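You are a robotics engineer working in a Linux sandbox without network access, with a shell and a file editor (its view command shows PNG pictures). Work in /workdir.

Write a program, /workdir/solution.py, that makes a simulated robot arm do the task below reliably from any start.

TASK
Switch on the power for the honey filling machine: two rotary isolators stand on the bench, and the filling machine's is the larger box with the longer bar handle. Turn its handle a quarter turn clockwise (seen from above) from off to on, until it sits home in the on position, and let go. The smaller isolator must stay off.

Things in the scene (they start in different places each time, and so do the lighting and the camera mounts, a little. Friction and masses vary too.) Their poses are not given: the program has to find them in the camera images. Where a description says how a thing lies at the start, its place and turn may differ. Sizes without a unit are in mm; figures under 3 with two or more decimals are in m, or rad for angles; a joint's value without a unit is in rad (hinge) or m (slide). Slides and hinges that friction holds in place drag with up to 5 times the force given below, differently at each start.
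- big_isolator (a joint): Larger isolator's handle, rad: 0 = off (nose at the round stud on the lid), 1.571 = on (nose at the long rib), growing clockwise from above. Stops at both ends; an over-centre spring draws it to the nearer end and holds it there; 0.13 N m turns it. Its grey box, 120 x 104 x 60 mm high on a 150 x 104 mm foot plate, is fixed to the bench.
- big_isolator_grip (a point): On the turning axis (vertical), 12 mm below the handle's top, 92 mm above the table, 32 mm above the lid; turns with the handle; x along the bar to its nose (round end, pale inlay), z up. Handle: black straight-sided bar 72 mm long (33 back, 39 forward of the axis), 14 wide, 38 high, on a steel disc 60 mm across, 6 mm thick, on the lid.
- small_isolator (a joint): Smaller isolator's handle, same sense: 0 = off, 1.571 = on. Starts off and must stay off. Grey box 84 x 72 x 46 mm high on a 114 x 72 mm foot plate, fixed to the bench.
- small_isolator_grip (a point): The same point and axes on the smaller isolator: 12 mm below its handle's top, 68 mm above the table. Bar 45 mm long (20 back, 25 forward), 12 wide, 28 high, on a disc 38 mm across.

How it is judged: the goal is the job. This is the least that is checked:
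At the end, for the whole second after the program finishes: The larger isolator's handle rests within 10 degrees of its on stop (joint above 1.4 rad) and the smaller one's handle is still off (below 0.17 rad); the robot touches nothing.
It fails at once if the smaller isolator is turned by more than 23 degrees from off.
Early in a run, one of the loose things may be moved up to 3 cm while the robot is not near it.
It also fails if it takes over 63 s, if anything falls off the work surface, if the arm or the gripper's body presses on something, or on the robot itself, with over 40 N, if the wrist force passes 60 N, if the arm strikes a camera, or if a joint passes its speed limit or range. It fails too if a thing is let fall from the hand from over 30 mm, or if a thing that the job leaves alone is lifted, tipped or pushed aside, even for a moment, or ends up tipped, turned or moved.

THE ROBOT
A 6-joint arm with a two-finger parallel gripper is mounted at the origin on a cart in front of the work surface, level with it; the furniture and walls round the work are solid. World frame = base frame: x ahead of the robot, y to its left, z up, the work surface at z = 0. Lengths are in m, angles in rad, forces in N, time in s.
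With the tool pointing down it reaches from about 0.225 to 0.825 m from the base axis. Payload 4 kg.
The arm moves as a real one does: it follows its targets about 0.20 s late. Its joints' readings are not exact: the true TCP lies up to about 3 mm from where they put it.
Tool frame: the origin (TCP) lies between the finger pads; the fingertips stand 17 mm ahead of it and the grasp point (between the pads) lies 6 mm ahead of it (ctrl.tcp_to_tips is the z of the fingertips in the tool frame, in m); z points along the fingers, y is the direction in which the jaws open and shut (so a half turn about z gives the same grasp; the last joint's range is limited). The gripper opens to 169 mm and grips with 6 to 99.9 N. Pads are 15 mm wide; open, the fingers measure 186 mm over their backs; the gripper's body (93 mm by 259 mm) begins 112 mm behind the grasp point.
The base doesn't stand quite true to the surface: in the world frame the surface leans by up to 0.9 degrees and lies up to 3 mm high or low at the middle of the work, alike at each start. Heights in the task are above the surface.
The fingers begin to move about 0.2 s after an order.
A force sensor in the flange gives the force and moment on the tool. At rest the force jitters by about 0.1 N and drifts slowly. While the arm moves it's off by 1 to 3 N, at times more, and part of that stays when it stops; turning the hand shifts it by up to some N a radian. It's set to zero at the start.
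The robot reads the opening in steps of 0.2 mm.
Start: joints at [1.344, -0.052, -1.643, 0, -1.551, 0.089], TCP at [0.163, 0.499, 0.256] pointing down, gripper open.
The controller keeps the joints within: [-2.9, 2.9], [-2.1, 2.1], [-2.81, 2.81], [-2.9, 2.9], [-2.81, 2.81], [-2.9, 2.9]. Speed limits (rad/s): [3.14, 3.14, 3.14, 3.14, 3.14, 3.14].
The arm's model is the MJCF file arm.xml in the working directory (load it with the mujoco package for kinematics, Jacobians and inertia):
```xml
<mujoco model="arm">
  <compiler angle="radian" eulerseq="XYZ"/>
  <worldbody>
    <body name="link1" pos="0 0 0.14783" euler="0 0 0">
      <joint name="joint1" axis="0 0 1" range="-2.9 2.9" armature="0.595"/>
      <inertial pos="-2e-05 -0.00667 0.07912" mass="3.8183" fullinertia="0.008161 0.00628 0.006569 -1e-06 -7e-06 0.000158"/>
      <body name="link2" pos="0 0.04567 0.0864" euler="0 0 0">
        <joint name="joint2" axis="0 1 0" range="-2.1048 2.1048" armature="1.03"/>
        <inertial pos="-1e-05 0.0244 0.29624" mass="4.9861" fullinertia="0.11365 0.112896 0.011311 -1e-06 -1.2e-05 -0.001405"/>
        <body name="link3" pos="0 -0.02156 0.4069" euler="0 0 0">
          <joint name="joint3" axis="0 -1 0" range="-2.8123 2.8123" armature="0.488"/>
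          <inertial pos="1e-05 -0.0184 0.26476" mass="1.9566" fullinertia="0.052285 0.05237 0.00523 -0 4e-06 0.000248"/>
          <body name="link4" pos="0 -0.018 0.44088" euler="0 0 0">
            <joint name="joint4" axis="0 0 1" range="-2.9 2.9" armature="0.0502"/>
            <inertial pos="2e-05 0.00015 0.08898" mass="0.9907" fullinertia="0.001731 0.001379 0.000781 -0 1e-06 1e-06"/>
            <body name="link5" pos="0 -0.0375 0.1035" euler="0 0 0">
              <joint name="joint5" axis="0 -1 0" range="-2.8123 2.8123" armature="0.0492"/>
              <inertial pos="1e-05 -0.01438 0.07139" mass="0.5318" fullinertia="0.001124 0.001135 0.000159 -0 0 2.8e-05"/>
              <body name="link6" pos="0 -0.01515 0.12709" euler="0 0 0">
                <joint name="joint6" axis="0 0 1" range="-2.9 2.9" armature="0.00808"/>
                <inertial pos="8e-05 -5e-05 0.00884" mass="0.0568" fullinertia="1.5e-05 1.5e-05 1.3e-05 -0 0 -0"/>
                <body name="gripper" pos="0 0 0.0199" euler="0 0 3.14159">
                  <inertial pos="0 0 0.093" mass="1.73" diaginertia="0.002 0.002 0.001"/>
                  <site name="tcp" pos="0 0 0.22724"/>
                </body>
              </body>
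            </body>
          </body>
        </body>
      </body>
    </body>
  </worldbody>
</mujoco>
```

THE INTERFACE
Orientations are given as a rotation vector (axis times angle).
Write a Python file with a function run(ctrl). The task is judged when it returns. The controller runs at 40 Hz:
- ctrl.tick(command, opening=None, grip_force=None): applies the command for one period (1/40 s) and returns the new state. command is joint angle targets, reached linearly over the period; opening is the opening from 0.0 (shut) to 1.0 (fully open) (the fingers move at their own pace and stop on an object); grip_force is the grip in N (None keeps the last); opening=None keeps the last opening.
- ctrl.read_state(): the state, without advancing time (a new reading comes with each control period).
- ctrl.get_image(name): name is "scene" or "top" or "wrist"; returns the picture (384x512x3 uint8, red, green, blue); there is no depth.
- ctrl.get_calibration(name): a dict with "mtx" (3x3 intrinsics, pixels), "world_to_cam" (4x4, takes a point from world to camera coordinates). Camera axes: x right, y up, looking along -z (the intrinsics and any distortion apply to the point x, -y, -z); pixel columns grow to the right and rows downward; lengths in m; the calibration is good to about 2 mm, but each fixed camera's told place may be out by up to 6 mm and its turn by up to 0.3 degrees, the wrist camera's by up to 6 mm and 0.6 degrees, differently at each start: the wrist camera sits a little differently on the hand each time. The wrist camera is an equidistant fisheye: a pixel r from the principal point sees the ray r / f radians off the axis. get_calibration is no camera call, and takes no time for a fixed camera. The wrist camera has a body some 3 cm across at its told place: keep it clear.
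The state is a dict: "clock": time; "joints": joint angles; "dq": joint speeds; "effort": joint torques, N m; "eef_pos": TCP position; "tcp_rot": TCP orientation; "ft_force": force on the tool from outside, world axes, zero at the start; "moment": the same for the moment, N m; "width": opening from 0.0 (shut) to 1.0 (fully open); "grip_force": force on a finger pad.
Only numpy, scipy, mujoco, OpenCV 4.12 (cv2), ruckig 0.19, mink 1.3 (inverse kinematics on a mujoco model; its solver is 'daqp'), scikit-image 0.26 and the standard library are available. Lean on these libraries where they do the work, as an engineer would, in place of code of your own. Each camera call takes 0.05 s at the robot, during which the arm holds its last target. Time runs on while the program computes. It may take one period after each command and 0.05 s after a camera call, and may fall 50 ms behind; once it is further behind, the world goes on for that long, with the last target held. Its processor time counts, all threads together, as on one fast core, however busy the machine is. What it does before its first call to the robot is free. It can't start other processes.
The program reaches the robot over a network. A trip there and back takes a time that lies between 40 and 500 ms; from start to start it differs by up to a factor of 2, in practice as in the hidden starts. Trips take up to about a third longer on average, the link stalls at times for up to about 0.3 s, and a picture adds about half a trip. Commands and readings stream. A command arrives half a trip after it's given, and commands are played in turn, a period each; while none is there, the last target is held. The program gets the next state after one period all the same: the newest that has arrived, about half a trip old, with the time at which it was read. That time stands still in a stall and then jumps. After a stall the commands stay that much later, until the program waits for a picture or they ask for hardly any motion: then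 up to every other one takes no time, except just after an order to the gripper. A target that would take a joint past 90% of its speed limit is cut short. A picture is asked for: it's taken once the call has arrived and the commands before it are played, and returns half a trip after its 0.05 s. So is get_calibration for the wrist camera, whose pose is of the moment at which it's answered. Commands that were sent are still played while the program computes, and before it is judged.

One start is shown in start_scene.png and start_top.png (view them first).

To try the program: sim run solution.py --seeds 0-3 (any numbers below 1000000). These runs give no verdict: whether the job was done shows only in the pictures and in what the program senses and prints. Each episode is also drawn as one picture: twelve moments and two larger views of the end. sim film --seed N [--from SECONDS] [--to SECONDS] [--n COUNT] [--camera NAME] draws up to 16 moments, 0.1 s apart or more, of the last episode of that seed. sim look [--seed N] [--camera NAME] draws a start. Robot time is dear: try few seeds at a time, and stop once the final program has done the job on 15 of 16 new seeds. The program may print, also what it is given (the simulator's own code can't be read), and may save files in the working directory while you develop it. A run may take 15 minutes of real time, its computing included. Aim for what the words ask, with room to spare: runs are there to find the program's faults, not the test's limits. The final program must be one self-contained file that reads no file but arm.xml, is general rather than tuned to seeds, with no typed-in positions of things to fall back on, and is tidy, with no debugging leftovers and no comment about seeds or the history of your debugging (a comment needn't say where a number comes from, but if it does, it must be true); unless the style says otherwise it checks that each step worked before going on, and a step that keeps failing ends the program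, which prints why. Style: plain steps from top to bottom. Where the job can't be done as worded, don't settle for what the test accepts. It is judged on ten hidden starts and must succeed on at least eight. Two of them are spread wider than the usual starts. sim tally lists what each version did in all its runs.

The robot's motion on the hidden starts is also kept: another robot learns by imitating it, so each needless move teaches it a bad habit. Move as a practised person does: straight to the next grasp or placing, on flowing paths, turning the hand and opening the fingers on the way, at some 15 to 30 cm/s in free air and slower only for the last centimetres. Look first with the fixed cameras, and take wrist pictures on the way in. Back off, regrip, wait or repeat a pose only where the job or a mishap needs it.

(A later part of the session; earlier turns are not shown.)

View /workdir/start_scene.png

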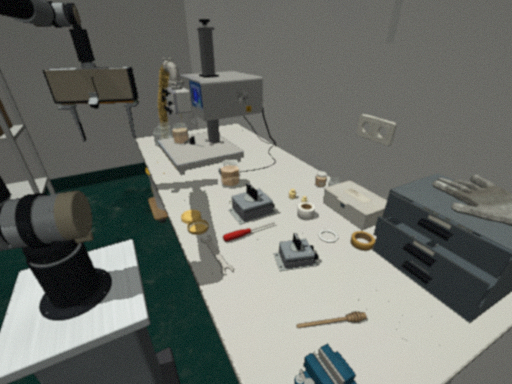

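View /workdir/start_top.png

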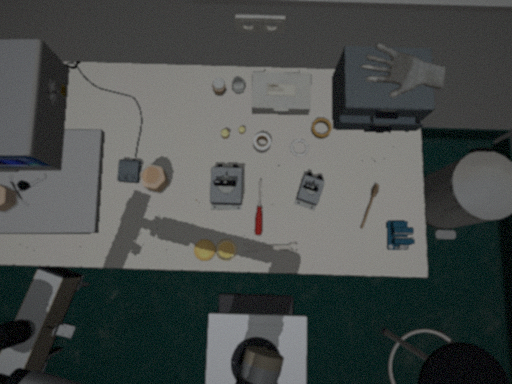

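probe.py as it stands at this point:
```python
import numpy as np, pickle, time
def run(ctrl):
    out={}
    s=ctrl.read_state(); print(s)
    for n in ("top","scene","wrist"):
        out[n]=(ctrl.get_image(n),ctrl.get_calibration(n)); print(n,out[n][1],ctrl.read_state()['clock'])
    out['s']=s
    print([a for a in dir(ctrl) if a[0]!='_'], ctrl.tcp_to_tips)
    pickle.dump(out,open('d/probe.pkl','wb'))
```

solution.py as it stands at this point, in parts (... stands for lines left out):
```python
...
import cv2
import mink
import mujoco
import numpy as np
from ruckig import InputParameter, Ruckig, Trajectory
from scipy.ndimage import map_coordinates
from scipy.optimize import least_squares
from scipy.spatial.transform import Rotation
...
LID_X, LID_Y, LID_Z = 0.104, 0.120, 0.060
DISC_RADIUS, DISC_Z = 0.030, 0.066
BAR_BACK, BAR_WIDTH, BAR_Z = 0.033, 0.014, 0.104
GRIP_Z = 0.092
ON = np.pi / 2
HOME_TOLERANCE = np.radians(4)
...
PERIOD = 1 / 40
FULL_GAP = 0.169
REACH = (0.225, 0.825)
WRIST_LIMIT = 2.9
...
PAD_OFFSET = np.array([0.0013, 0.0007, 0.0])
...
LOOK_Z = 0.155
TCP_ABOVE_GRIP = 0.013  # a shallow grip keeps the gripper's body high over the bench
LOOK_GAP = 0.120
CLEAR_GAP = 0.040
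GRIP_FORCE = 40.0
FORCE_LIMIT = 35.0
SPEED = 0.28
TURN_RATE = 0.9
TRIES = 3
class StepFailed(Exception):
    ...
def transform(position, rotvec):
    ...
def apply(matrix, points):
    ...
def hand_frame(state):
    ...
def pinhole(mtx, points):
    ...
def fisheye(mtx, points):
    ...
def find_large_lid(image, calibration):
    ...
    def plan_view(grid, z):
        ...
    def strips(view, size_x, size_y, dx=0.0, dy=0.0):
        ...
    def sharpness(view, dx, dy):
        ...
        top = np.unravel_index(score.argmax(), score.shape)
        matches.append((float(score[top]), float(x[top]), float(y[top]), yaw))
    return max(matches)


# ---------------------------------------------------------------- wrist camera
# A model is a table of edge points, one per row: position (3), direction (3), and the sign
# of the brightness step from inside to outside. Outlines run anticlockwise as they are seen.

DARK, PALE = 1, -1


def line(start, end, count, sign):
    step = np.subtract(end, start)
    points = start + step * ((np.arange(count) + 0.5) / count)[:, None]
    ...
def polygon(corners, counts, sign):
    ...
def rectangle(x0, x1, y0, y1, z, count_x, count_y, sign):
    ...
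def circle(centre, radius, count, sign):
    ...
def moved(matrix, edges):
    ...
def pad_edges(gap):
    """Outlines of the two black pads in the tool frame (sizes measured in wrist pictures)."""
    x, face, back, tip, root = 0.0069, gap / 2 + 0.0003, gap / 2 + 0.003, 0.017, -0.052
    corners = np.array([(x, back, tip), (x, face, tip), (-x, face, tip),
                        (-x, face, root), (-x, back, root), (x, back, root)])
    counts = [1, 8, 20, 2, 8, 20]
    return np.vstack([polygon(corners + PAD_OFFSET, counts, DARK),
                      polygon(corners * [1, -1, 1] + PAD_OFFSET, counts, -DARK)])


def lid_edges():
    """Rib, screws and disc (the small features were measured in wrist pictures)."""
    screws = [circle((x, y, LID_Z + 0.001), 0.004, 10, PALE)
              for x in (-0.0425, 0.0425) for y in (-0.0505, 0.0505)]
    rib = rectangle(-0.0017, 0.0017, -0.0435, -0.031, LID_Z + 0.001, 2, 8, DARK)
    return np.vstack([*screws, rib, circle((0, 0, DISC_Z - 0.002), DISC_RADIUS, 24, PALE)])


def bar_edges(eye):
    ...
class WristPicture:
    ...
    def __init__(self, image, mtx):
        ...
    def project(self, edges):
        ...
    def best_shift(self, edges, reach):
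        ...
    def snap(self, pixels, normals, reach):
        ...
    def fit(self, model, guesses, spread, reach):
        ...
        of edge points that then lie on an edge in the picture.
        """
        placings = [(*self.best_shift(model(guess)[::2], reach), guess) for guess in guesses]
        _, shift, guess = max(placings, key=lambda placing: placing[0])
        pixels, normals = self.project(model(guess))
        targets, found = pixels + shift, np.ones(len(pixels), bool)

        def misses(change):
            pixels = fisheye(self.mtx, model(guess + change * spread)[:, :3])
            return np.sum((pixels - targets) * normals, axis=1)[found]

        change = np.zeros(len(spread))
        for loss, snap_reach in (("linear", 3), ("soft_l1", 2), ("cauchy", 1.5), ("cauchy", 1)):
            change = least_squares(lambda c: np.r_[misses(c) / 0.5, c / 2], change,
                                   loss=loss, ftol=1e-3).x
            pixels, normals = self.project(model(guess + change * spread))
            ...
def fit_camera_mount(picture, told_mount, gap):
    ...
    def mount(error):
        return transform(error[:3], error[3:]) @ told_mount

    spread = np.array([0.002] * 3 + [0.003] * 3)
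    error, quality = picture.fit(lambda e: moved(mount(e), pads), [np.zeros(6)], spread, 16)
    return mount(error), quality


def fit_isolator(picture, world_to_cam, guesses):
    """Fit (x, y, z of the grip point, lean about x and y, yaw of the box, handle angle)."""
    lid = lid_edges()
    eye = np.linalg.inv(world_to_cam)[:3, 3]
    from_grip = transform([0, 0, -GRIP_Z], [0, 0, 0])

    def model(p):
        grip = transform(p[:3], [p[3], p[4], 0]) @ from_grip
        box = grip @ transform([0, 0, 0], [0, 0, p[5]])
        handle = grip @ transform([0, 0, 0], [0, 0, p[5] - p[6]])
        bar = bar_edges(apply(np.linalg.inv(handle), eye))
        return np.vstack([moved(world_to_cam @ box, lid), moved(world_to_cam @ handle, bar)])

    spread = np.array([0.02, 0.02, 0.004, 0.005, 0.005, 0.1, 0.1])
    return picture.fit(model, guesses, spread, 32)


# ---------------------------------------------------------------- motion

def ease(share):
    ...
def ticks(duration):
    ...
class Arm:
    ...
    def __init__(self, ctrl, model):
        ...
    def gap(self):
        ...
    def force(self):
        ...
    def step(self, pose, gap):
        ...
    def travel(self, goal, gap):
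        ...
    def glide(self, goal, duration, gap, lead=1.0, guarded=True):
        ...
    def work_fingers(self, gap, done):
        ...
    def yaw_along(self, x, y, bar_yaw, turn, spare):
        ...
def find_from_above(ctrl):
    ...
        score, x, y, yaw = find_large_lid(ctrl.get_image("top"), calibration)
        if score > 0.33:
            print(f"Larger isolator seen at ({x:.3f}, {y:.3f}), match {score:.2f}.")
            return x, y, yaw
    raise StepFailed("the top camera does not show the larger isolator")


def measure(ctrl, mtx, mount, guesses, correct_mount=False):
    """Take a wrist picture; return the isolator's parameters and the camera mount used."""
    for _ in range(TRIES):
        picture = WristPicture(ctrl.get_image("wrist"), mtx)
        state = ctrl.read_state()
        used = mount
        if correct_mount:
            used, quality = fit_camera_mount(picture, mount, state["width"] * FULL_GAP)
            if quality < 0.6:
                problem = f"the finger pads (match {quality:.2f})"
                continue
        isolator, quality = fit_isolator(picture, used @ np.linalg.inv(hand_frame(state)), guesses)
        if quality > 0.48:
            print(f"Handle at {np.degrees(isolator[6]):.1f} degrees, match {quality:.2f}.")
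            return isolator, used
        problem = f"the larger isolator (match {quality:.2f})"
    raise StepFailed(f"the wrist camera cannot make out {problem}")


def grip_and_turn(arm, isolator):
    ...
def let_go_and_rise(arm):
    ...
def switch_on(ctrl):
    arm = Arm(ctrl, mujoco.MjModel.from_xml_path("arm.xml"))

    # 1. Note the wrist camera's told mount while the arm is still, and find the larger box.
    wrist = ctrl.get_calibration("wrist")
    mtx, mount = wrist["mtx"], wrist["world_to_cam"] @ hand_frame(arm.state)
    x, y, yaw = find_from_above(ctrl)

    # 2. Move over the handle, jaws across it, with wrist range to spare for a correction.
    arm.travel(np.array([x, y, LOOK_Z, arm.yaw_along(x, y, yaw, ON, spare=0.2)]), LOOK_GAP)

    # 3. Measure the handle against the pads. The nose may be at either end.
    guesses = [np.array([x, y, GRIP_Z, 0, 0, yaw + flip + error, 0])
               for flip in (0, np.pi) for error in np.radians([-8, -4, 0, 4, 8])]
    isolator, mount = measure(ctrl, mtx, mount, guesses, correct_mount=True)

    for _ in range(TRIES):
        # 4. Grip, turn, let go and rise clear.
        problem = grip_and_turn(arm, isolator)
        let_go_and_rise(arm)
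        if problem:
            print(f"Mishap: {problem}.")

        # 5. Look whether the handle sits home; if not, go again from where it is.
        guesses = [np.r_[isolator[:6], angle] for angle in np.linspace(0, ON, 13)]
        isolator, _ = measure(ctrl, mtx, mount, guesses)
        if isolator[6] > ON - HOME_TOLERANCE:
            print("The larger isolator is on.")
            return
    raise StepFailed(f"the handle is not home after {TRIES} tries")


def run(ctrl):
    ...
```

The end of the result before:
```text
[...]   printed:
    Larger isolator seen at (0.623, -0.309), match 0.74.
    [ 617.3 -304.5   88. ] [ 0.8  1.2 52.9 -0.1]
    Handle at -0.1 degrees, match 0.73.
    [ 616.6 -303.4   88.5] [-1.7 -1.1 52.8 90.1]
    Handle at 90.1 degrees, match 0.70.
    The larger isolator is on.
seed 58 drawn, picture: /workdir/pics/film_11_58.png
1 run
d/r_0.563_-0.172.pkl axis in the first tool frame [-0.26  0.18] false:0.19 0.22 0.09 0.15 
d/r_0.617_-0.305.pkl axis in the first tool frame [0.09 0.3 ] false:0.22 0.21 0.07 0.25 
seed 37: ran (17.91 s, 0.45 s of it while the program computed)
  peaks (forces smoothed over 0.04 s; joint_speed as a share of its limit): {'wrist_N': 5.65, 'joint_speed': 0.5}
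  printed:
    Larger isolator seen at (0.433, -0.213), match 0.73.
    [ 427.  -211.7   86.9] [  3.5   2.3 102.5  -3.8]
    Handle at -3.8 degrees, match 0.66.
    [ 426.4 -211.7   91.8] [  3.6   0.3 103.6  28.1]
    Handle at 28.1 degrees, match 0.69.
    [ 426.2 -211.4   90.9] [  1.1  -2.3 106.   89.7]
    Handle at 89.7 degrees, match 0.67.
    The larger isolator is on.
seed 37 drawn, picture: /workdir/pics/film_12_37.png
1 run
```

```bash
cd /workdir; python - <<'E'
s=open('solution.py').read()
def rep(a,b):
    global s
    assert s.count(a)==1,a
    s=s.replace(a,b)
a=s.index("        def misses(change):");b=s.index("            pixels, normals = self.project(model(guess + change")
s=s[:a]+'''        def residuals(change, tolerance):
            """Misses across the edges, flattened beyond tolerance, and the pull to the guess."""
            pixels = fisheye(self.mtx, model(guess + change * spread)[:, :3])
            misses = np.sum((pixels - targets) * normals, axis=1)[found]
            return np.r_[tolerance * np.arcsinh(misses / tolerance), change / 4]

        change = np.zeros(len(spread))
        for tolerance, snap_reach in ((10, 3), (1, 3), (0.5, 2), (0.3, 1.5), (0.3, 1)):
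            change = least_squares(residuals, change, ftol=1e-3, args=(tolerance,)).x
'''+s[b:]
rep("def fit_isolator(picture, world_to_cam, guesses):","def fit_isolator(picture, world_to_cam, guesses, spread):")
rep('''    spread = np.array([0.02, 0.02, 0.004, 0.005, 0.005, 0.1, 0.1])
''','')
rep("def measure(ctrl, mtx, mount, guesses, correct_mount=False):","def measure(ctrl, mtx, mount, guesses, spread, correct_mount=False):")
rep("        isolator, quality = fit_isolator(picture, used @ np.linalg.inv(hand_frame(state)), guesses)\n","        world_to_cam = used @ np.linalg.inv(hand_frame(state))\n        isolator, quality = fit_isolator(picture, world_to_cam, guesses, spread)\n")
rep("# 3. Measure the handle against the pads. The nose may be at either end.","# 3. Measure the handle against the pads. It starts at off, with its nose at either end.")
rep("    isolator, mount = measure(ctrl, mtx, mount, guesses, correct_mount=True)","    spread = np.array([0.02, 0.02, 0.004, 0.005, 0.005, 0.1, 0.001])\n    isolator, mount = measure(ctrl, mtx, mount, guesses, spread, correct_mount=True)")
rep("        isolator, _ = measure(ctrl, mtx, mount, guesses)","        spread = np.array([0.02, 0.02, 0.004, 0.005, 0.005, 0.005, 0.1])\n        isolator, _ = measure(ctrl, mtx, mount, guesses, spread)")
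rep("np.radians([-8, -4, 0, 4, 8])","np.radians([-9, -6, -3, 0, 3, 6, 9])")
open('solution.py','w').write(s)
E
sed -i 's/fit_isolator(p,w,g)/fit_isolator(p,w,g,sp)/; s/_fi(p,w,g)/_fi(p,w,g,sp)/' wrap.txt
cat > off2.py <<'E'
import solution as S, pickle,glob,time,numpy as np,cv2
np.set_printoptions(precision=1,suppress=True,linewidth=160)
o=pickle.load(open('d/probe.pkl','rb'));K=o['wrist'][1]['mtx'];M=o['wrist'][1]['world_to_cam']@S.hand_frame(o['s'])
rng=np.random.default_rng(0);rows=[]
def show(im,W,p):
    g=S.transform(p[:3],[p[3],p[4],0])@S.transform([0,0,-.092],[0,0,0]);b=g@S.transform([0]*3,[0,0,p[5]]);h=g@S.transform([0]*3,[0,0,p[5]-p[6]])
    E=np.vstack([S.moved(W@b,S.lid_edges()),S.moved(W@h,S.bar_edges(np.linalg.inv(W@h)[:3,3]))])
    big=cv2.resize(im[...,::-1],None,fx=3.5,fy=3.5,interpolation=cv2.INTER_CUBIC)
    for u in S.fisheye(K,E[:,:3]):cv2.circle(big,tuple(((u+.5)*3.5).astype(int).tolist()),1,(0,255,0),-1)
    return big[400:1000,520:1150]
for f in sorted(glob.glob('d/r_*'))+sorted(glob.glob('d/p2*')):
    o=pickle.load(open(f,'rb'))
    if 'im' in o: ims=[i[1:] for i in o['im'][1:]];top=(o['im'][0][1],o['top'])
    else: ims=[o['w'][2]];top=o['top']
    _,x,y,yaw=S.find_large_lid(*top);im,s=ims[0]
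    P=S.WristPicture(im,K);m,q=S.fit_camera_mount(P,M,s['width']*.169);W=m@np.linalg.inv(S.hand_frame(s));print(f,'pads',q,np.linalg.inv(m)[:3,3]*1e3,np.degrees(yaw))
    for k in range(4):
        e=rng.uniform(-1,1,3)*[.008,.008,.06]*(k>0);t=time.process_time()
        g=[np.array([x+e[0], y+e[1], .092, 0, 0, yaw +e[2]+ flip + d, 0]) for flip in (0, np.pi) for d in np.radians([-9,-6,-3,0,3,6,9])]
        p,q2=S.fit_isolator(P,W,g,np.array([0.02, 0.02, 0.004, 0.005, 0.005, 0.1, 0.001]))
        print('  ',p[:3]*1e3,np.degrees(p[3:]),round(q2,2),round(time.process_time()-t,2))
    r=[show(im,W,p)]
    for im,s in ims[1:]:
        W=m@np.linalg.inv(S.hand_frame(s))
        p,q2=S.fit_isolator(S.WristPicture(im,K),W,[np.r_[p[:6],a] for a in np.linspace(0,S.ON,13)],np.array([0.02, 0.02, 0.004, 0.005, 0.005, 0.005, 0.1]))
        print('   check',p[:3]*1e3,np.degrees(p[3:]),round(q2,2));r.append(show(im,W,p))
    if len(r)==3: cv2.imwrite('m.png',np.hstack(r))
E
OMP_NUM_THREADS=1 python off2.py
```

View /workdir/m.png

```text
d/r_0.427_-0.212.pkl pads 0.9067796610169492 [  74.7   24.1 -210.1] 108.0
   [ 427.  -213.6   81.7] [  0.3   0.7 106.7   0. ] 0.66 0.11
   [ 427.  -213.8   80.9] [  0.4   0.7 106.6   0. ] 0.65 0.11
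   [ 427.1 -213.1   83.5] [  0.4   0.8 106.5   0. ] 0.67 0.12
   [ 427.2 -212.2   87. ] [  0.1   1.1 106.6   0. ] 0.69 0.11
   check [ 426.4 -212.2   91.7] [  1.    0.8 106.3  30.5] 0.68
   check [ 425.7 -211.4   88.8] [  0.6  -1.  106.2  89.8] 0.69
d/r_0.563_-0.172.pkl pads 0.8728813559322034 [  70.5   22.8 -205. ] 138.0
   [ 563.3 -171.6   88.1] [ -0.2   1.3 140.9  -0. ] 0.93 0.19
   [ 563.3 -171.6   88.1] [ -0.2   1.3 140.9  -0. ] 0.93 0.19
   [ 563.3 -171.6   88.1] [ -0.2   1.3 140.9  -0. ] 0.93 0.11
   [ 563.3 -171.6   88.1] [ -0.2   1.3 140.9  -0. ] 0.93 0.09
   check [ 562.8 -171.5   93.6] [  0.8   0.9 140.8  89.9] 0.78
d/r_0.617_-0.305.pkl pads 0.8389830508474576 [  69.6   25.5 -205.7] 54.0
   [ 617.3 -304.5   88. ] [ 0.7  1.  53.  -0. ] 0.74 0.09
   [ 617.3 -304.5   88. ] [ 0.7  1.  53.  -0. ] 0.74 0.1
   [ 617.3 -304.5   88. ] [ 0.7  1.  53.  -0. ] 0.74 0.1
   [ 617.3 -304.5   88. ] [ 0.7  1.  53.  -0. ] 0.74 0.1
   check [ 617.1 -304.3   92.4] [-0.1  0.3 52.8 89.9] 0.66
d/p2_0.538.pkl pads 1.0 [  75.5   26.3 -206.8] 84.0
   [547.6 143.4  89.7] [ 0.1  1.  83.6  0. ] 0.87 0.1
   [547.6 143.4  89.7] [ 0.1  1.  83.6  0. ] 0.87 0.1
   [547.6 143.4  89.7] [ 0.1  1.  83.6  0. ] 0.87 0.09
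   [547.6 143.4  89.7] [ 0.1  1.  83.6  0. ] 0.87 0.09
d/p2_0.548.pkl pads 0.940677966101695 [  72.9   24.8 -206.2] 48.00000000000001
   [ 546.4 -249.9   92.1] [ 0.3  0.7 45.1  0. ] 0.8 0.09
   [ 546.4 -249.9   92.1] [ 0.3  0.7 45.1  0. ] 0.8 0.1
   [ 546.4 -249.9   92.1] [ 0.3  0.7 45.1  0. ] 0.8 0.1
   [ 546.4 -249.9   92.1] [ 0.3  0.7 45.1  0. ] 0.8 0.09
```

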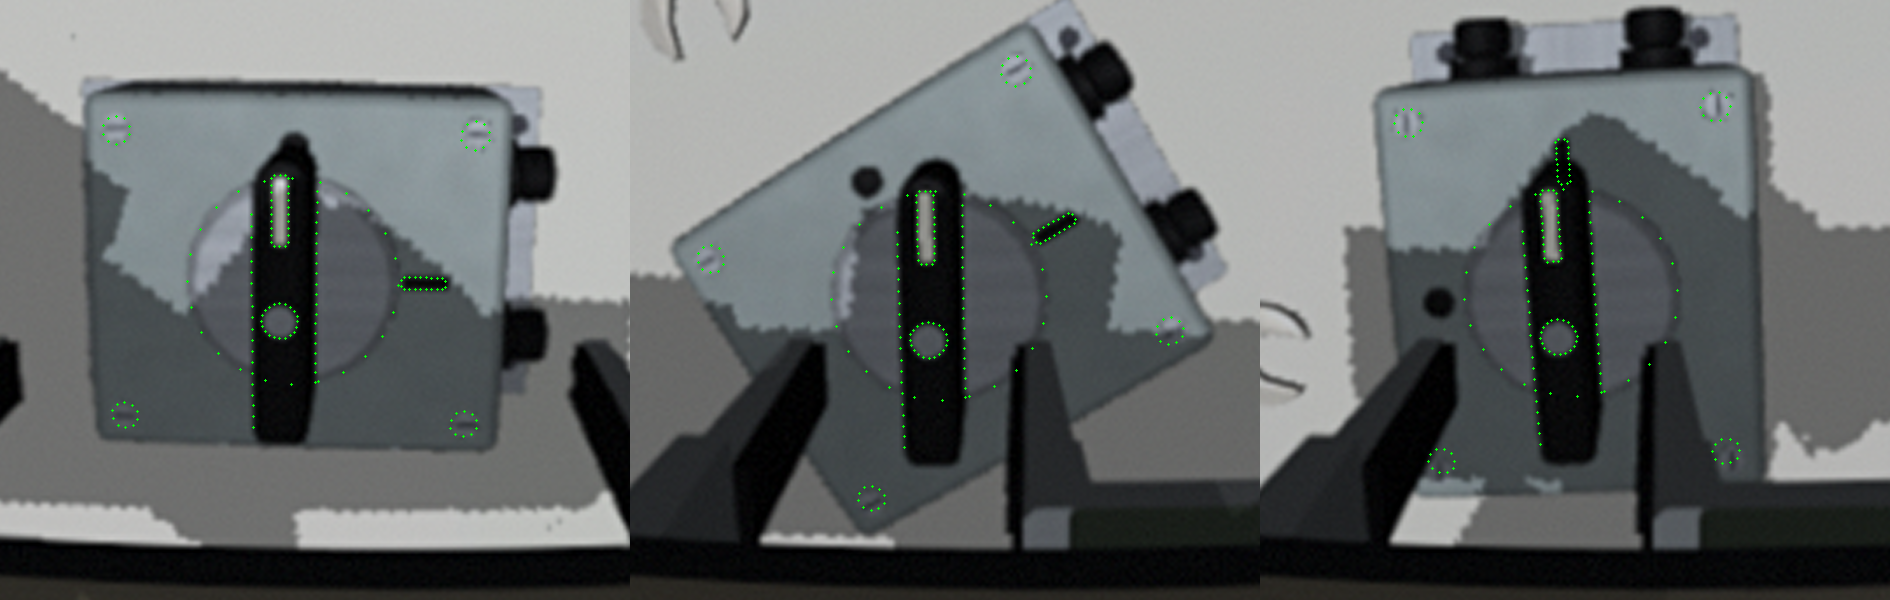

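```bash
cd /workdir; python - <<'E'
s=open('solution.py').read()
def rep(a,b):
    global s
    assert s.count(a)==1,a
    s=s.replace(a,b)
rep('''def lid_edges():
    """Rib, screws and disc (the small features were measured in wrist pictures)."""
''','''def lid_edges(eye):
    """Rim, rib, screws and disc, for a camera at eye in the box's frame."""
    x, y = LID_X / 2 - 0.0005, LID_Y / 2 - 0.0005
    rim = rectangle(-x, x, -y, y, LID_Z - 0.002, 14, 14, DARK)
    # The rim stands out against the bench only where the wall under it faces away.
    rim = rim[np.cross(rim[:, 3:6], eye - rim[:, :3])[:, 2] > 0]
''')
rep("np.vstack([*screws, rib, circle((0, 0, DISC_Z - 0.002), DISC_RADIUS, 24, PALE)])","np.vstack([rim, rib, *screws, circle((0, 0, DISC_Z - 0.002), DISC_RADIUS, 24, PALE)])")
rep("    lid = lid_edges()\n","")
rep('''    def model(p):
        grip = transform(p[:3], [p[3], p[4], 0]) @ from_grip
''','''    lid = lid_edges(apply(np.linalg.inv(transform(guesses[0][:3], [0, 0, guesses[0][5]])), eye))

    def model(p):
        grip = transform(p[:3], [p[3], p[4], 0]) @ from_grip
''') if False else None
rep("        bar = bar_edges(apply","        lid = lid_edges(apply(np.linalg.inv(box), eye))\n        bar = bar_edges(apply")
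# a fixed number of points: the hidden side moves to the foot of the wall instead of being dropped
rep('''    # The rim stands out against the bench only where the wall under it faces away.
    rim = rim[np.cross(rim[:, 3:6], eye - rim[:, :3])[:, 2] > 0]
''','''    # Where a wall faces the camera, the box's outline runs along the foot of that wall.
    rim[np.cross(rim[:, 3:6], eye - rim[:, :3])[:, 2] < 0, 2] = 0.003
''')
rep("of the brightness step from inside to outside. Outlines run anticlockwise as they are seen.","of the brightness step from inside to outside. Outlines run anticlockwise as they are seen.\n# The sizes of the pads, rib, screws, cap and inlay were measured in wrist pictures.")
rep("in the tool frame (sizes measured in wrist pictures).","in the tool frame.")
open('solution.py','w').write(s)
E
sed -i 's/S.lid_edges()/S.lid_edges(np.linalg.inv(W@b)[:3,3])/' off2.py ov.py; OMP_NUM_THREADS=1 python off2.py
```

View /workdir/m.png

```text
d/r_0.427_-0.212.pkl pads 0.9067796610169492 [  74.7   24.1 -210.1] 108.0
   [ 427.5 -210.5   93.7] [  0.2   1.6 106.5  -0. ] 0.71 0.17
   [ 427.5 -210.5   93.7] [  0.2   1.6 106.5  -0. ] 0.71 0.25
   [ 427.5 -210.5   93.7] [  0.2   1.6 106.6  -0. ] 0.71 0.19
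   [ 427.5 -210.5   93.7] [  0.2   1.6 106.5  -0. ] 0.71 0.18
   check [ 427.9 -210.4  100.6] [  0.6   1.2 106.5  30.5] 0.69
   check [ 428.1 -212.    99.6] [  0.6   0.5 106.3  89.6] 0.62
d/r_0.563_-0.172.pkl pads 0.8728813559322034 [  70.5   22.8 -205. ] 138.0
   [ 563.1 -171.2   90.6] [ -0.2   1.7 140.9  -0. ] 0.89 0.29
   [ 563.1 -171.2   90.6] [ -0.2   1.7 140.9  -0. ] 0.89 0.29
   [ 563.1 -171.2   90.6] [ -0.2   1.7 140.9  -0. ] 0.89 0.3
   [ 563.1 -171.2   90.6] [ -0.2   1.7 140.9  -0. ] 0.89 0.21
   check [ 563.6 -171.3   97.6] [  0.6   1.1 141.   89.8] 0.78
d/r_0.617_-0.305.pkl pads 0.8389830508474576 [  69.6   25.5 -205.7] 54.0
   [ 617.8 -304.4   90.3] [ 0.9  0.9 52.9 -0. ] 0.74 0.17
   [ 617.8 -304.4   90.3] [ 0.9  0.9 52.9 -0. ] 0.74 0.19
   [ 617.8 -304.4   90.3] [ 0.9  0.9 52.9 -0. ] 0.74 0.17
   [ 617.8 -304.4   90.3] [ 0.9  0.9 52.9 -0. ] 0.74 0.17
   check [ 617.5 -305.4   97.6] [ 0.1  0.3 52.9 89.9] 0.64
d/p2_0.538.pkl pads 1.0 [  75.5   26.3 -206.8] 84.0
   [547.9 144.   93.1] [ 0.5  1.4 83.5 -0. ] 0.81 0.3
   [547.9 144.   93.1] [ 0.5  1.4 83.5 -0. ] 0.81 0.32
   [547.9 144.   93. ] [ 0.5  1.4 83.5 -0. ] 0.81 0.16
   [547.9 144.   93.1] [ 0.5  1.4 83.5 -0. ] 0.81 0.15
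d/p2_0.548.pkl pads 0.940677966101695 [  72.9   24.8 -206.2] 48.00000000000001
   [ 546.8 -249.7   94.1] [ 0.5  0.8 45.1  0. ] 0.79 0.15
   [ 546.8 -249.7   94.1] [ 0.5  0.8 45.1  0. ] 0.79 0.17
   [ 546.8 -249.7   94.1] [ 0.5  0.8 45.1  0. ] 0.79 0.16
   [ 546.8 -249.7   94.1] [ 0.5  0.8 45.1  0. ] 0.79 0.15
```

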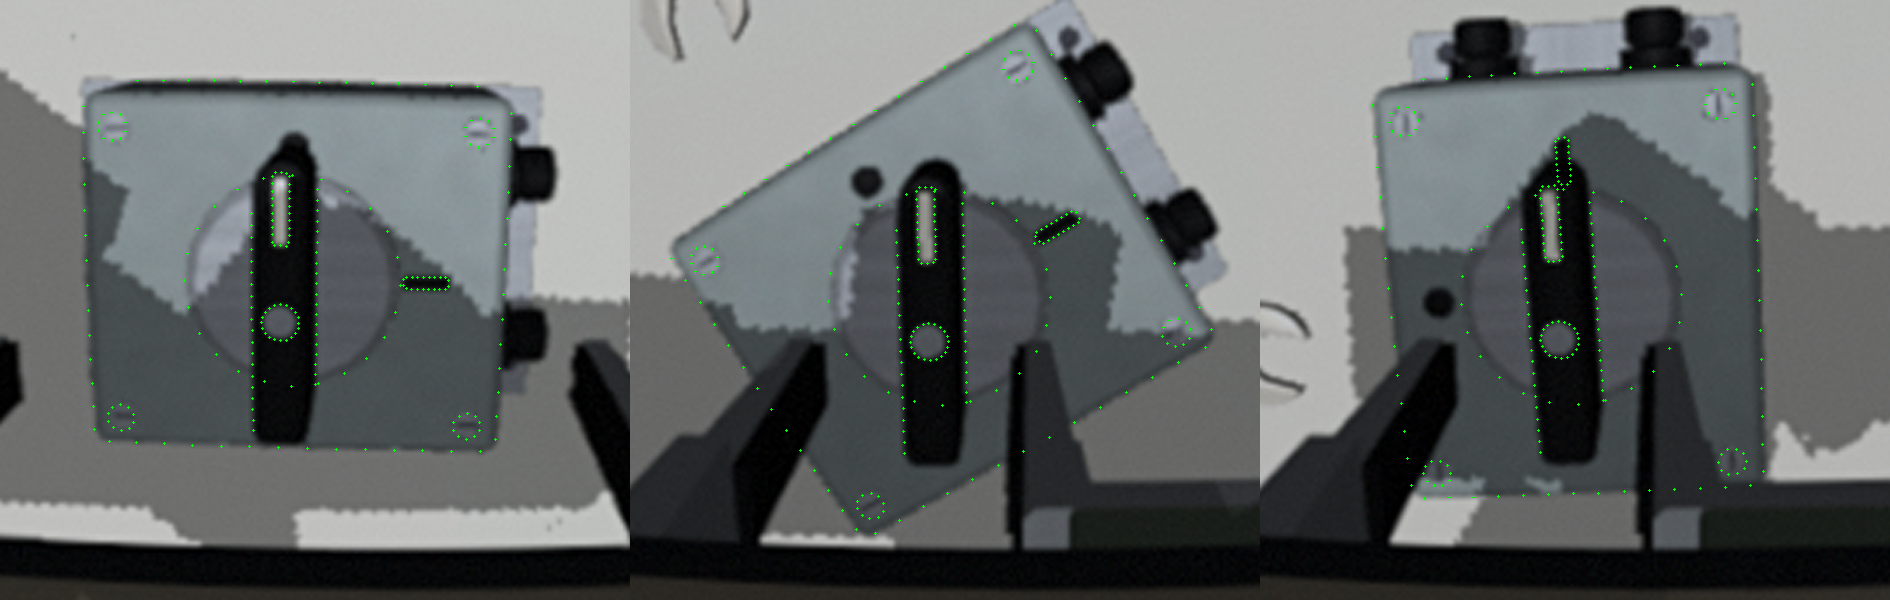

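```bash
cd /workdir; sed -i 's|x, y = LID_X / 2 - 0.0005, LID_Y / 2 - 0.0005|x, y = LID_X / 2, LID_Y / 2|' solution.py; OMP_NUM_THREADS=1 python off2.py | awk 'NR%1==0' | grep -A1 -E "pads|check" | grep -v '^--'; awk 'length>100' solution.py; sed -n '15,50p;255,470p' solution.py; sim run solution.py --seeds 1000-1003
```

```text
d/r_0.427_-0.212.pkl pads 0.9067796610169492 [  74.7   24.1 -210.1] 108.0
   [ 427.4 -211.    91.4] [  0.2   1.4 106.5  -0. ] 0.73 0.31
   check [ 427.5 -210.8   98.4] [  0.5   1.1 106.5  30.6] 0.7
   check [ 427.6 -211.9   97.6] [  0.4   0.5 106.4  89.7] 0.63
d/r_0.563_-0.172.pkl pads 0.8728813559322034 [  70.5   22.8 -205. ] 138.0
   [ 563.2 -171.4   89. ] [ -0.2   1.5 140.9  -0. ] 0.91 0.3
   check [ 563.3 -171.4   95.9] [  0.4   0.9 141.   89.9] 0.79
d/r_0.617_-0.305.pkl pads 0.8389830508474576 [  69.6   25.5 -205.7] 54.0
   [ 617.5 -304.5   88.6] [ 0.6  0.9 52.9 -0. ] 0.77 0.18
   check [ 617.3 -305.    95.5] [-0.   0.5 52.9 89.9] 0.65
d/p2_0.538.pkl pads 1.0 [  75.5   26.3 -206.8] 84.0
   [547.7 143.7  91.4] [ 0.3  1.2 83.5 -0. ] 0.82 0.23
d/p2_0.548.pkl pads 0.940677966101695 [  72.9   24.8 -206.2] 48.00000000000001
   [ 546.4 -249.9   92.3] [ 0.4  0.8 45.1  0. ] 0.81 0.3
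from scipy.optimize import least_squares
from scipy.spatial.transform import Rotation

# The larger isolator. Heights are above the bench; x runs to the nose of the handle when off.
LID_X, LID_Y, LID_Z = 0.104, 0.120, 0.060
DISC_RADIUS, DISC_Z = 0.030, 0.066
BAR_BACK, BAR_WIDTH, BAR_Z = 0.033, 0.014, 0.104
GRIP_Z = 0.092
ON = np.pi / 2
HOME_TOLERANCE = np.radians(4)

# The robot.
PERIOD = 1 / 40
FULL_GAP = 0.169
REACH = (0.225, 0.825)
WRIST_LIMIT = 2.9
# Where the pads seem to be in the tool frame, measured by how a gripped handle pulls the hand.
PAD_OFFSET = np.array([0.0013, 0.0007, 0.0])

# How the job is done.
LOOK_Z = 0.155
TCP_ABOVE_GRIP = 0.013  # a shallow grip keeps the gripper's body high over the bench
LOOK_GAP = 0.120
CLEAR_GAP = 0.040
GRIP_FORCE = 40.0
FORCE_LIMIT = 35.0
SPEED = 0.28
TURN_RATE = 0.9
TRIES = 3


class StepFailed(Exception):
    """A step did not work; the message says why."""


# ---------------------------------------------------------------- geometry
        for tolerance, snap_reach in ((10, 3), (1, 3), (0.5, 2), (0.3, 1.5), (0.3, 1)):
            change = least_squares(residuals, change, ftol=1e-3, args=(tolerance,)).x
            pixels, normals = self.project(model(guess + change * spread))
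            targets, found = self.snap(pixels, normals, snap_reach)
        return guess + change * spread, found.mean()


def fit_camera_mount(picture, told_mount, gap):
    """Correct the told tool-to-camera transform by the pads; also return the fit's quality."""
    pads = pad_edges(gap)

    def mount(error):
        return transform(error[:3], error[3:]) @ told_mount

    spread = np.array([0.002] * 3 + [0.003] * 3)
    error, quality = picture.fit(lambda e: moved(mount(e), pads), [np.zeros(6)], spread, 16)
    return mount(error), quality


def fit_isolator(picture, world_to_cam, guesses, spread):
    """Fit (x, y, z of the grip point, lean about x and y, yaw of the box, handle angle)."""
    eye = np.linalg.inv(world_to_cam)[:3, 3]
    from_grip = transform([0, 0, -GRIP_Z], [0, 0, 0])

    def model(p):
        grip = transform(p[:3], [p[3], p[4], 0]) @ from_grip
        box = grip @ transform([0, 0, 0], [0, 0, p[5]])
        handle = grip @ transform([0, 0, 0], [0, 0, p[5] - p[6]])
        lid = lid_edges(apply(np.linalg.inv(box), eye))
        bar = bar_edges(apply(np.linalg.inv(handle), eye))
        return np.vstack([moved(world_to_cam @ box, lid), moved(world_to_cam @ handle, bar)])

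    return picture.fit(model, guesses, spread, 32)


# ---------------------------------------------------------------- motion

def ease(share):
    """Minimum-jerk progress from 0 to 1."""
    s = np.clip(share, 0, 1)
    return s ** 3 * (10 - 15 * s + 6 * s ** 2)


def ticks(duration):
    return np.arange(1, np.ceil(duration / PERIOD) + 1) * PERIOD


class Arm:
    """Streams hand poses and finger gaps to the robot and watches the wrist force."""

    def __init__(self, ctrl, model):
        self.ctrl = ctrl
        self.state = ctrl.read_state()
        self.joints = mink.Configuration(model, self.state["joints"])
        self.task = mink.FrameTask("tcp", "site", position_cost=1.0, orientation_cost=1.0)
        hand = hand_frame(self.state)
        self.pose = np.r_[hand[:3, 3], np.arctan2(hand[1, 0], hand[0, 0])]

    @property
    def gap(self):
        return self.state["width"] * FULL_GAP

    @property
    def force(self):
        return np.linalg.norm(self.state["ft_force"])

    def step(self, pose, gap):
        self.pose = np.array(pose)
        target = transform(pose[:3], [0, 0, pose[3]]) @ np.diag([1, -1, -1, 1])
        self.task.set_target(mink.SE3.from_matrix(target))
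        for _ in range(2):
            velocity = mink.solve_ik(self.joints, [self.task], PERIOD, "daqp", damping=1e-9)
            self.joints.integrate_inplace(velocity, PERIOD)
        self.state = self.ctrl.tick(self.joints.q, gap / FULL_GAP, GRIP_FORCE)

    def travel(self, goal, gap):
        """Cross the bench in a straight line that curves down onto goal."""
        start = self.pose
        distance = max(np.linalg.norm((goal - start)[:2]), 0.2 * abs(goal[3] - start[3]), 0.01)
        limits, crossing = InputParameter(1), Trajectory(1)
        limits.target_position = [distance]
        limits.max_velocity, limits.max_acceleration, limits.max_jerk = [SPEED], [0.6], [2.5]
        Ruckig(1).calculate(limits, crossing)
        # The descent outlasts the crossing, so the arm has settled sideways when it ends.
        duration = crossing.duration + 0.6
        sinking = min(duration, 1.8)
        for t in ticks(duration):
            across = crossing.at_time(min(t, crossing.duration))[0][0] / distance
            down = ease(1 - (duration - t) / sinking)
            self.step(start + (goal - start) * [across, across, down, across], gap)

    def glide(self, goal, duration, gap, lead=1.0, guarded=True):
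        """Ease to goal, with x, y and yaw done after the share lead of the time.

        Returns False if it was guarded and stopped for too much force.
        """
        start = self.pose
        for t in ticks(duration):
            across, down = ease(t / duration / lead), ease(t / duration)
            self.step(start + (goal - start) * [across, across, down, across], gap)
            if guarded and self.force > FORCE_LIMIT:
                return False
        return True

    def work_fingers(self, gap, done):
        """Hold the pose and order a gap until done() is true; return False on a timeout."""
        for _ in ticks(2.5):
            self.step(self.pose, gap)
            if done():
                return True
        return False

    def yaw_along(self, x, y, bar_yaw, turn, spare):
        """The nearest hand yaw along a bar at (x, y) that leaves the last joint room to turn."""
        options = bar_yaw + np.pi * np.arange(-3, 4)
        swing = np.arctan2(y, x) - np.arctan2(self.pose[1], self.pose[0])
        wrist = self.joints.q[5] + swing - (options - self.pose[3])
        options = options[(wrist > spare - WRIST_LIMIT) & (wrist + turn < WRIST_LIMIT - spare)]
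        return options[np.argmin(np.abs(options - self.pose[3]))]


# ---------------------------------------------------------------- the steps

def find_from_above(ctrl):
    calibration = ctrl.get_calibration("top")
    for _ in range(TRIES):
        score, x, y, yaw = find_large_lid(ctrl.get_image("top"), calibration)
        if score > 0.33:
            print(f"Larger isolator seen at ({x:.3f}, {y:.3f}), match {score:.2f}.")
            return x, y, yaw
    raise StepFailed("the top camera does not show the larger isolator")


def measure(ctrl, mtx, mount, guesses, spread, correct_mount=False):
    """Take a wrist picture; return the isolator's parameters and the camera mount used."""
    for _ in range(TRIES):
        picture = WristPicture(ctrl.get_image("wrist"), mtx)
        state = ctrl.read_state()
        used = mount
        if correct_mount:
            used, quality = fit_camera_mount(picture, mount, state["width"] * FULL_GAP)
            if quality < 0.6:
                problem = f"the finger pads (match {quality:.2f})"
                continue
        world_to_cam = used @ np.linalg.inv(hand_frame(state))
        isolator, quality = fit_isolator(picture, world_to_cam, guesses, spread)
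        if quality > 0.48:
            print(f"Handle at {np.degrees(isolator[6]):.1f} degrees, match {quality:.2f}.")
            return isolator, used
        problem = f"the larger isolator (match {quality:.2f})"
    raise StepFailed(f"the wrist camera cannot make out {problem}")


def grip_and_turn(arm, isolator):
    """Go down, grip the bar on its axis and turn it to on. Returns what went wrong, if anything."""
    x, y, z, _, _, box_yaw, angle = isolator
    turn = ON - angle
    yaw = arm.yaw_along(x, y, box_yaw - angle, turn, spare=0.04)
    grip = np.array([x, y, z + TCP_ABOVE_GRIP, yaw])
    duration = 1.0 + 1.5 * abs(yaw - arm.pose[3])
    if not arm.glide(grip, duration, CLEAR_GAP, lead=0.55):
        return "the fingers met something on the way down"

    closed = arm.work_fingers(0.0, lambda: arm.state["grip_force"] > 0.6 * GRIP_FORCE)
    if not closed or abs(arm.gap - BAR_WIDTH) > 0.004:
        return f"the fingers closed to {1000 * arm.gap:.1f} mm, which is not the bar"

    if not arm.glide(grip - [0, 0, 0, turn], max(turn / TURN_RATE, 0.6), 0.0):
        return f"the turn took {arm.force:.0f} N at the wrist"
    return None


def let_go_and_rise(arm):
    if not arm.work_fingers(CLEAR_GAP, lambda: arm.gap > BAR_WIDTH + 0.006):
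        raise StepFailed("the fingers do not open")
    arm.glide(np.r_[arm.pose[:2], LOOK_Z, arm.pose[3]], 0.9, CLEAR_GAP, guarded=False)


def switch_on(ctrl):
    arm = Arm(ctrl, mujoco.MjModel.from_xml_path("arm.xml"))

    # 1. Note the wrist camera's told mount while the arm is still, and find the larger box.
    wrist = ctrl.get_calibration("wrist")
    mtx, mount = wrist["mtx"], wrist["world_to_cam"] @ hand_frame(arm.state)
    x, y, yaw = find_from_above(ctrl)

    # 2. Move over the handle, jaws across it, with wrist range to spare for a correction.
    arm.travel(np.array([x, y, LOOK_Z, arm.yaw_along(x, y, yaw, ON, spare=0.2)]), LOOK_GAP)

    # 3. Measure the handle against the pads. It starts at off, with its nose at either end.
    guesses = [np.array([x, y, GRIP_Z, 0, 0, yaw + flip + error, 0])
               for flip in (0, np.pi) for error in np.radians([-9, -6, -3, 0, 3, 6, 9])]
    spread = np.array([0.02, 0.02, 0.004, 0.005, 0.005, 0.1, 0.001])
    isolator, mount = measure(ctrl, mtx, mount, guesses, spread, correct_mount=True)

    for _ in range(TRIES):
        # 4. Grip, turn, let go and rise clear.
        problem = grip_and_turn(arm, isolator)
        let_go_and_rise(arm)
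        if problem:
            print(f"Mishap: {problem}.")

        # 5. Look whether the handle sits home; if not, go again from where it is.
        guesses = [np.r_[isolator[:6], angle] for angle in np.linspace(0, ON, 13)]
        spread = np.array([0.02, 0.02, 0.004, 0.005, 0.005, 0.005, 0.1])
        isolator, _ = measure(ctrl, mtx, mount, guesses, spread)
        if isolator[6] > ON - HOME_TOLERANCE:
            print("The larger isolator is on.")
            return
    raise StepFailed(f"the handle is not home after {TRIES} tries")


def run(ctrl):
    try:
        switch_on(ctrl)
    except StepFailed as failure:
seed 1000: ran (13.21 s, 0.48 s of it while the program computed)
  peaks (forces smoothed over 0.04 s; joint_speed as a share of its limit): {'wrist_N': 6.32, 'joint_speed': 0.52}
  printed:
    Larger isolator seen at (0.595, -0.210), match 0.81.
    Handle at 0.0 degrees, match 0.88.
    Handle at 89.6 degrees, match 0.76.
    The larger isolator is on.
seed 1001: ran (12.64 s, 0.42 s of it while the program computed)
  peaks (forces smoothed over 0.04 s; joint_speed as a share of its limit): {'wrist_N': 4.36, 'joint_speed': 0.52}
  printed:
    Larger isolator seen at (0.622, 0.027), match 0.67.
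    Handle at -0.0 degrees, match 0.89.
    Handle at 89.9 degrees, match 0.72.
    The larger isolator is on.
seed 1002: ran (13.67 s, 0.58 s of it while the program computed)
  peaks (forces smoothed over 0.04 s; joint_speed as a share of its limit): {'wrist_N': 4.35, 'joint_speed': 0.52}
  printed:
    Larger isolator seen at (0.436, -0.247), match 0.62.
    Handle at 0.0 degrees, match 0.77.
    Handle at 90.0 degrees, match 0.65.
    The larger isolator is on.
seed 1003: ran (11.6 s, 0.39 s of it while the program computed)
  peaks (forces smoothed over 0.04 s; joint_speed as a share of its limit): {'wrist_N': 9.15, 'joint_speed': 0.52}
  printed:
    Larger isolator seen at (0.559, 0.161), match 0.73.
    Handle at 0.2 degrees, match 0.88.
    Handle at 90.2 degrees, match 0.76.
    The larger isolator is on.
seed 1000 drawn, picture: /workdir/pics/film_16_1000.png
seed 1001 drawn, picture: /workdir/pics/film_16_1001.png
seed 1002 drawn, picture: /workdir/pics/film_16_1002.png
seed 1003 drawn, picture: /workdir/pics/film_16_1003.png
4 run
```

```bash
cd /workdir; sim run solution.py --seeds 1004-1009 | grep -v drawn; sim run solution.py --seeds 1010-1015 | grep -v drawn; sim tally; python -c "
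import cv2,glob,numpy as np
T=[]
for s in range(1000,1016):
    im=cv2.imread(glob.glob(f'pics/film_*_{s}.png')[0])
    t=np.hstack([im[800:980,190:370],cv2.resize(im[790:1000,730:1080],(300,180))]);cv2.putText(t,str(s),(2,14),0,.5,(0,0,255));T.append(t)
cv2.imwrite('m.png',np.vstack([np.hstack(T[i:i+4]) for i in range(0,16,4)]))"
```

View /workdir/m.png

```text
seed 1004: ran (11.47 s, 0.6 s of it while the program computed)
  peaks (forces smoothed over 0.04 s; joint_speed as a share of its limit): {'wrist_N': 3.64, 'joint_speed': 0.52}
  printed:
    Larger isolator seen at (0.558, 0.174), match 0.77.
    Handle at -0.0 degrees, match 0.86.
    Handle at 89.8 degrees, match 0.81.
    The larger isolator is on.
seed 1005: ran (11.38 s, 0.48 s of it while the program computed)
  peaks (forces smoothed over 0.04 s; joint_speed as a share of its limit): {'wrist_N': 4.87, 'joint_speed': 0.52}
  printed:
    Larger isolator seen at (0.535, 0.191), match 0.75.
    Handle at -0.0 degrees, match 0.92.
    Handle at 89.7 degrees, match 0.80.
    The larger isolator is on.
seed 1006: ran (13.89 s, 0.46 s of it while the program computed)
  peaks (forces smoothed over 0.04 s; joint_speed as a share of its limit): {'wrist_N': 4.84, 'joint_speed': 0.52}
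  printed:
    Larger isolator seen at (0.493, -0.196), match 0.74.
    Handle at 0.0 degrees, match 0.85.
    Handle at 89.7 degrees, match 0.70.
    The larger isolator is on.
seed 1007: ran (12.62 s, 0.37 s of it while the program computed)
  peaks (forces smoothed over 0.04 s; joint_speed as a share of its limit): {'wrist_N': 4.02, 'joint_speed': 0.52}
  printed:
    Larger isolator seen at (0.531, -0.084), match 0.69.
    Handle at 0.0 degrees, match 0.81.
    Handle at 89.7 degrees, match 0.69.
    The larger isolator is on.
seed 1008: ran (12.48 s, 0.58 s of it while the program computed)
  peaks (forces smoothed over 0.04 s; joint_speed as a share of its limit): {'wrist_N': 3.7, 'joint_speed': 0.52}
  printed:
    Larger isolator seen at (0.535, -0.176), match 0.70.
    Handle at 0.1 degrees, match 0.92.
    Handle at 89.7 degrees, match 0.81.
    The larger isolator is on.
seed 1009: ran (13.16 s, 0.39 s of it while the program computed)
  peaks (forces smoothed over 0.04 s; joint_speed as a share of its limit): {'wrist_N': 8.21, 'joint_speed': 0.52}
  printed:
    Larger isolator seen at (0.600, 0.110), match 0.79.
    Handle at 0.0 degrees, match 0.92.
    Handle at 89.9 degrees, match 0.82.
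    The larger isolator is on.
6 run
seed 1010: ran (13.46 s, 0.53 s of it while the program computed)
  peaks (forces smoothed over 0.04 s; joint_speed as a share of its limit): {'wrist_N': 4.2, 'joint_speed': 0.52}
  printed:
    Larger isolator seen at (0.624, -0.249), match 0.71.
    Handle at -0.0 degrees, match 0.80.
    Handle at 89.8 degrees, match 0.71.
    The larger isolator is on.
seed 1011: ran (12.54 s, 0.45 s of it while the program computed)
  peaks (forces smoothed over 0.04 s; joint_speed as a share of its limit): {'wrist_N': 4.12, 'joint_speed': 0.52}
  printed:
    Larger isolator seen at (0.567, -0.165), match 0.76.
    Handle at -0.0 degrees, match 0.92.
    Handle at 90.1 degrees, match 0.81.
    The larger isolator is on.
seed 1012: ran (11.94 s, 0.59 s of it while the program computed)
  peaks (forces smoothed over 0.04 s; joint_speed as a share of its limit): {'wrist_N': 4.29, 'joint_speed': 0.52}
  printed:
    Larger isolator seen at (0.622, 0.177), match 0.80.
    Handle at -0.0 degrees, match 0.85.
    Handle at 89.7 degrees, match 0.81.
    The larger isolator is on.
seed 1013: ran (12.53 s, 0.53 s of it while the program computed)
  peaks (forces smoothed over 0.04 s; joint_speed as a share of its limit): {'wrist_N': 5.86, 'joint_speed': 0.52}
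  printed:
    Larger isolator seen at (0.594, 0.065), match 0.70.
    Handle at 0.0 degrees, match 0.88.
    Handle at 89.6 degrees, match 0.79.
    The larger isolator is on.
seed 1014: ran (13.12 s, 0.45 s of it while the program computed)
  peaks (forces smoothed over 0.04 s; joint_speed as a share of its limit): {'wrist_N': 6.78, 'joint_speed': 0.52}
  printed:
    Larger isolator seen at (0.591, -0.245), match 0.72.
    Handle at 0.0 degrees, match 0.69.
    Handle at 90.0 degrees, match 0.64.
    The larger isolator is on.
seed 1015: ran (13.58 s, 0.48 s of it while the program computed)
  peaks (forces smoothed over 0.04 s; joint_speed as a share of its limit): {'wrist_N': 12.24, 'joint_speed': 0.52}
  printed:
    Larger isolator seen at (0.548, -0.157), match 0.81.
    Handle at -0.0 degrees, match 0.80.
    Handle at 90.1 degrees, match 0.65.
    The larger isolator is on.
6 run
version 1, probe.py: 1 runs, on seeds 1; peak wrist force 0 N, highest fall 0 mm, largest shift of a thing to be left alone 0 mm
version 2, probe2.py: 2 runs, on seeds 7,25; peak wrist force 2 N, highest fall 0 mm, largest shift of a thing to be left alone 0 mm
version 3, dev.py: 1 runs, on seeds 7; peak wrist force 5 N, highest fall 0 mm, largest shift of a thing to be left alone 0 mm
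version 4, dev.py: 5 runs, on seeds 21,58,70,73,106; peak wrist force 8 N, highest fall 0 mm, largest shift of a thing to be left alone 0 mm
version 5, dev.py: 2 runs, on seeds 58,73; peak wrist force 3 N, highest fall 0 mm, largest shift of a thing to be left alone 0 mm
version 6, dev2.py: 1 runs, on seeds 37; peak wrist force 6 N, highest fall 0 mm, largest shift of a thing to be left alone 0 mm
version 7, solution.py as it stands: 16 runs, on seeds 1000-1015; peak wrist force 12 N, highest fall 0 mm, largest shift of a thing to be left alone 0 mm
```

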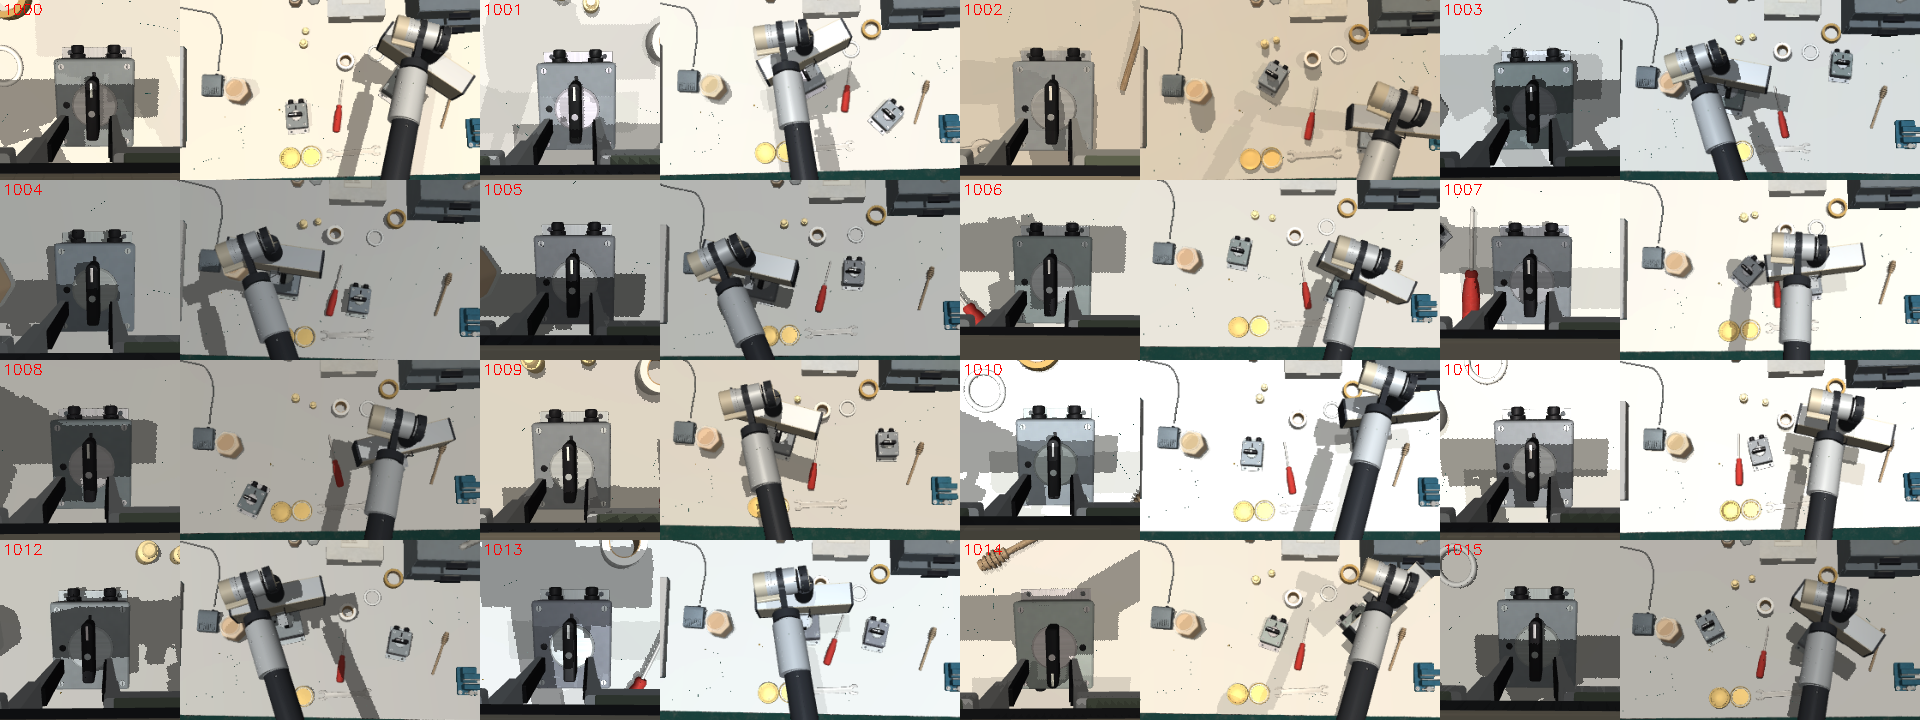

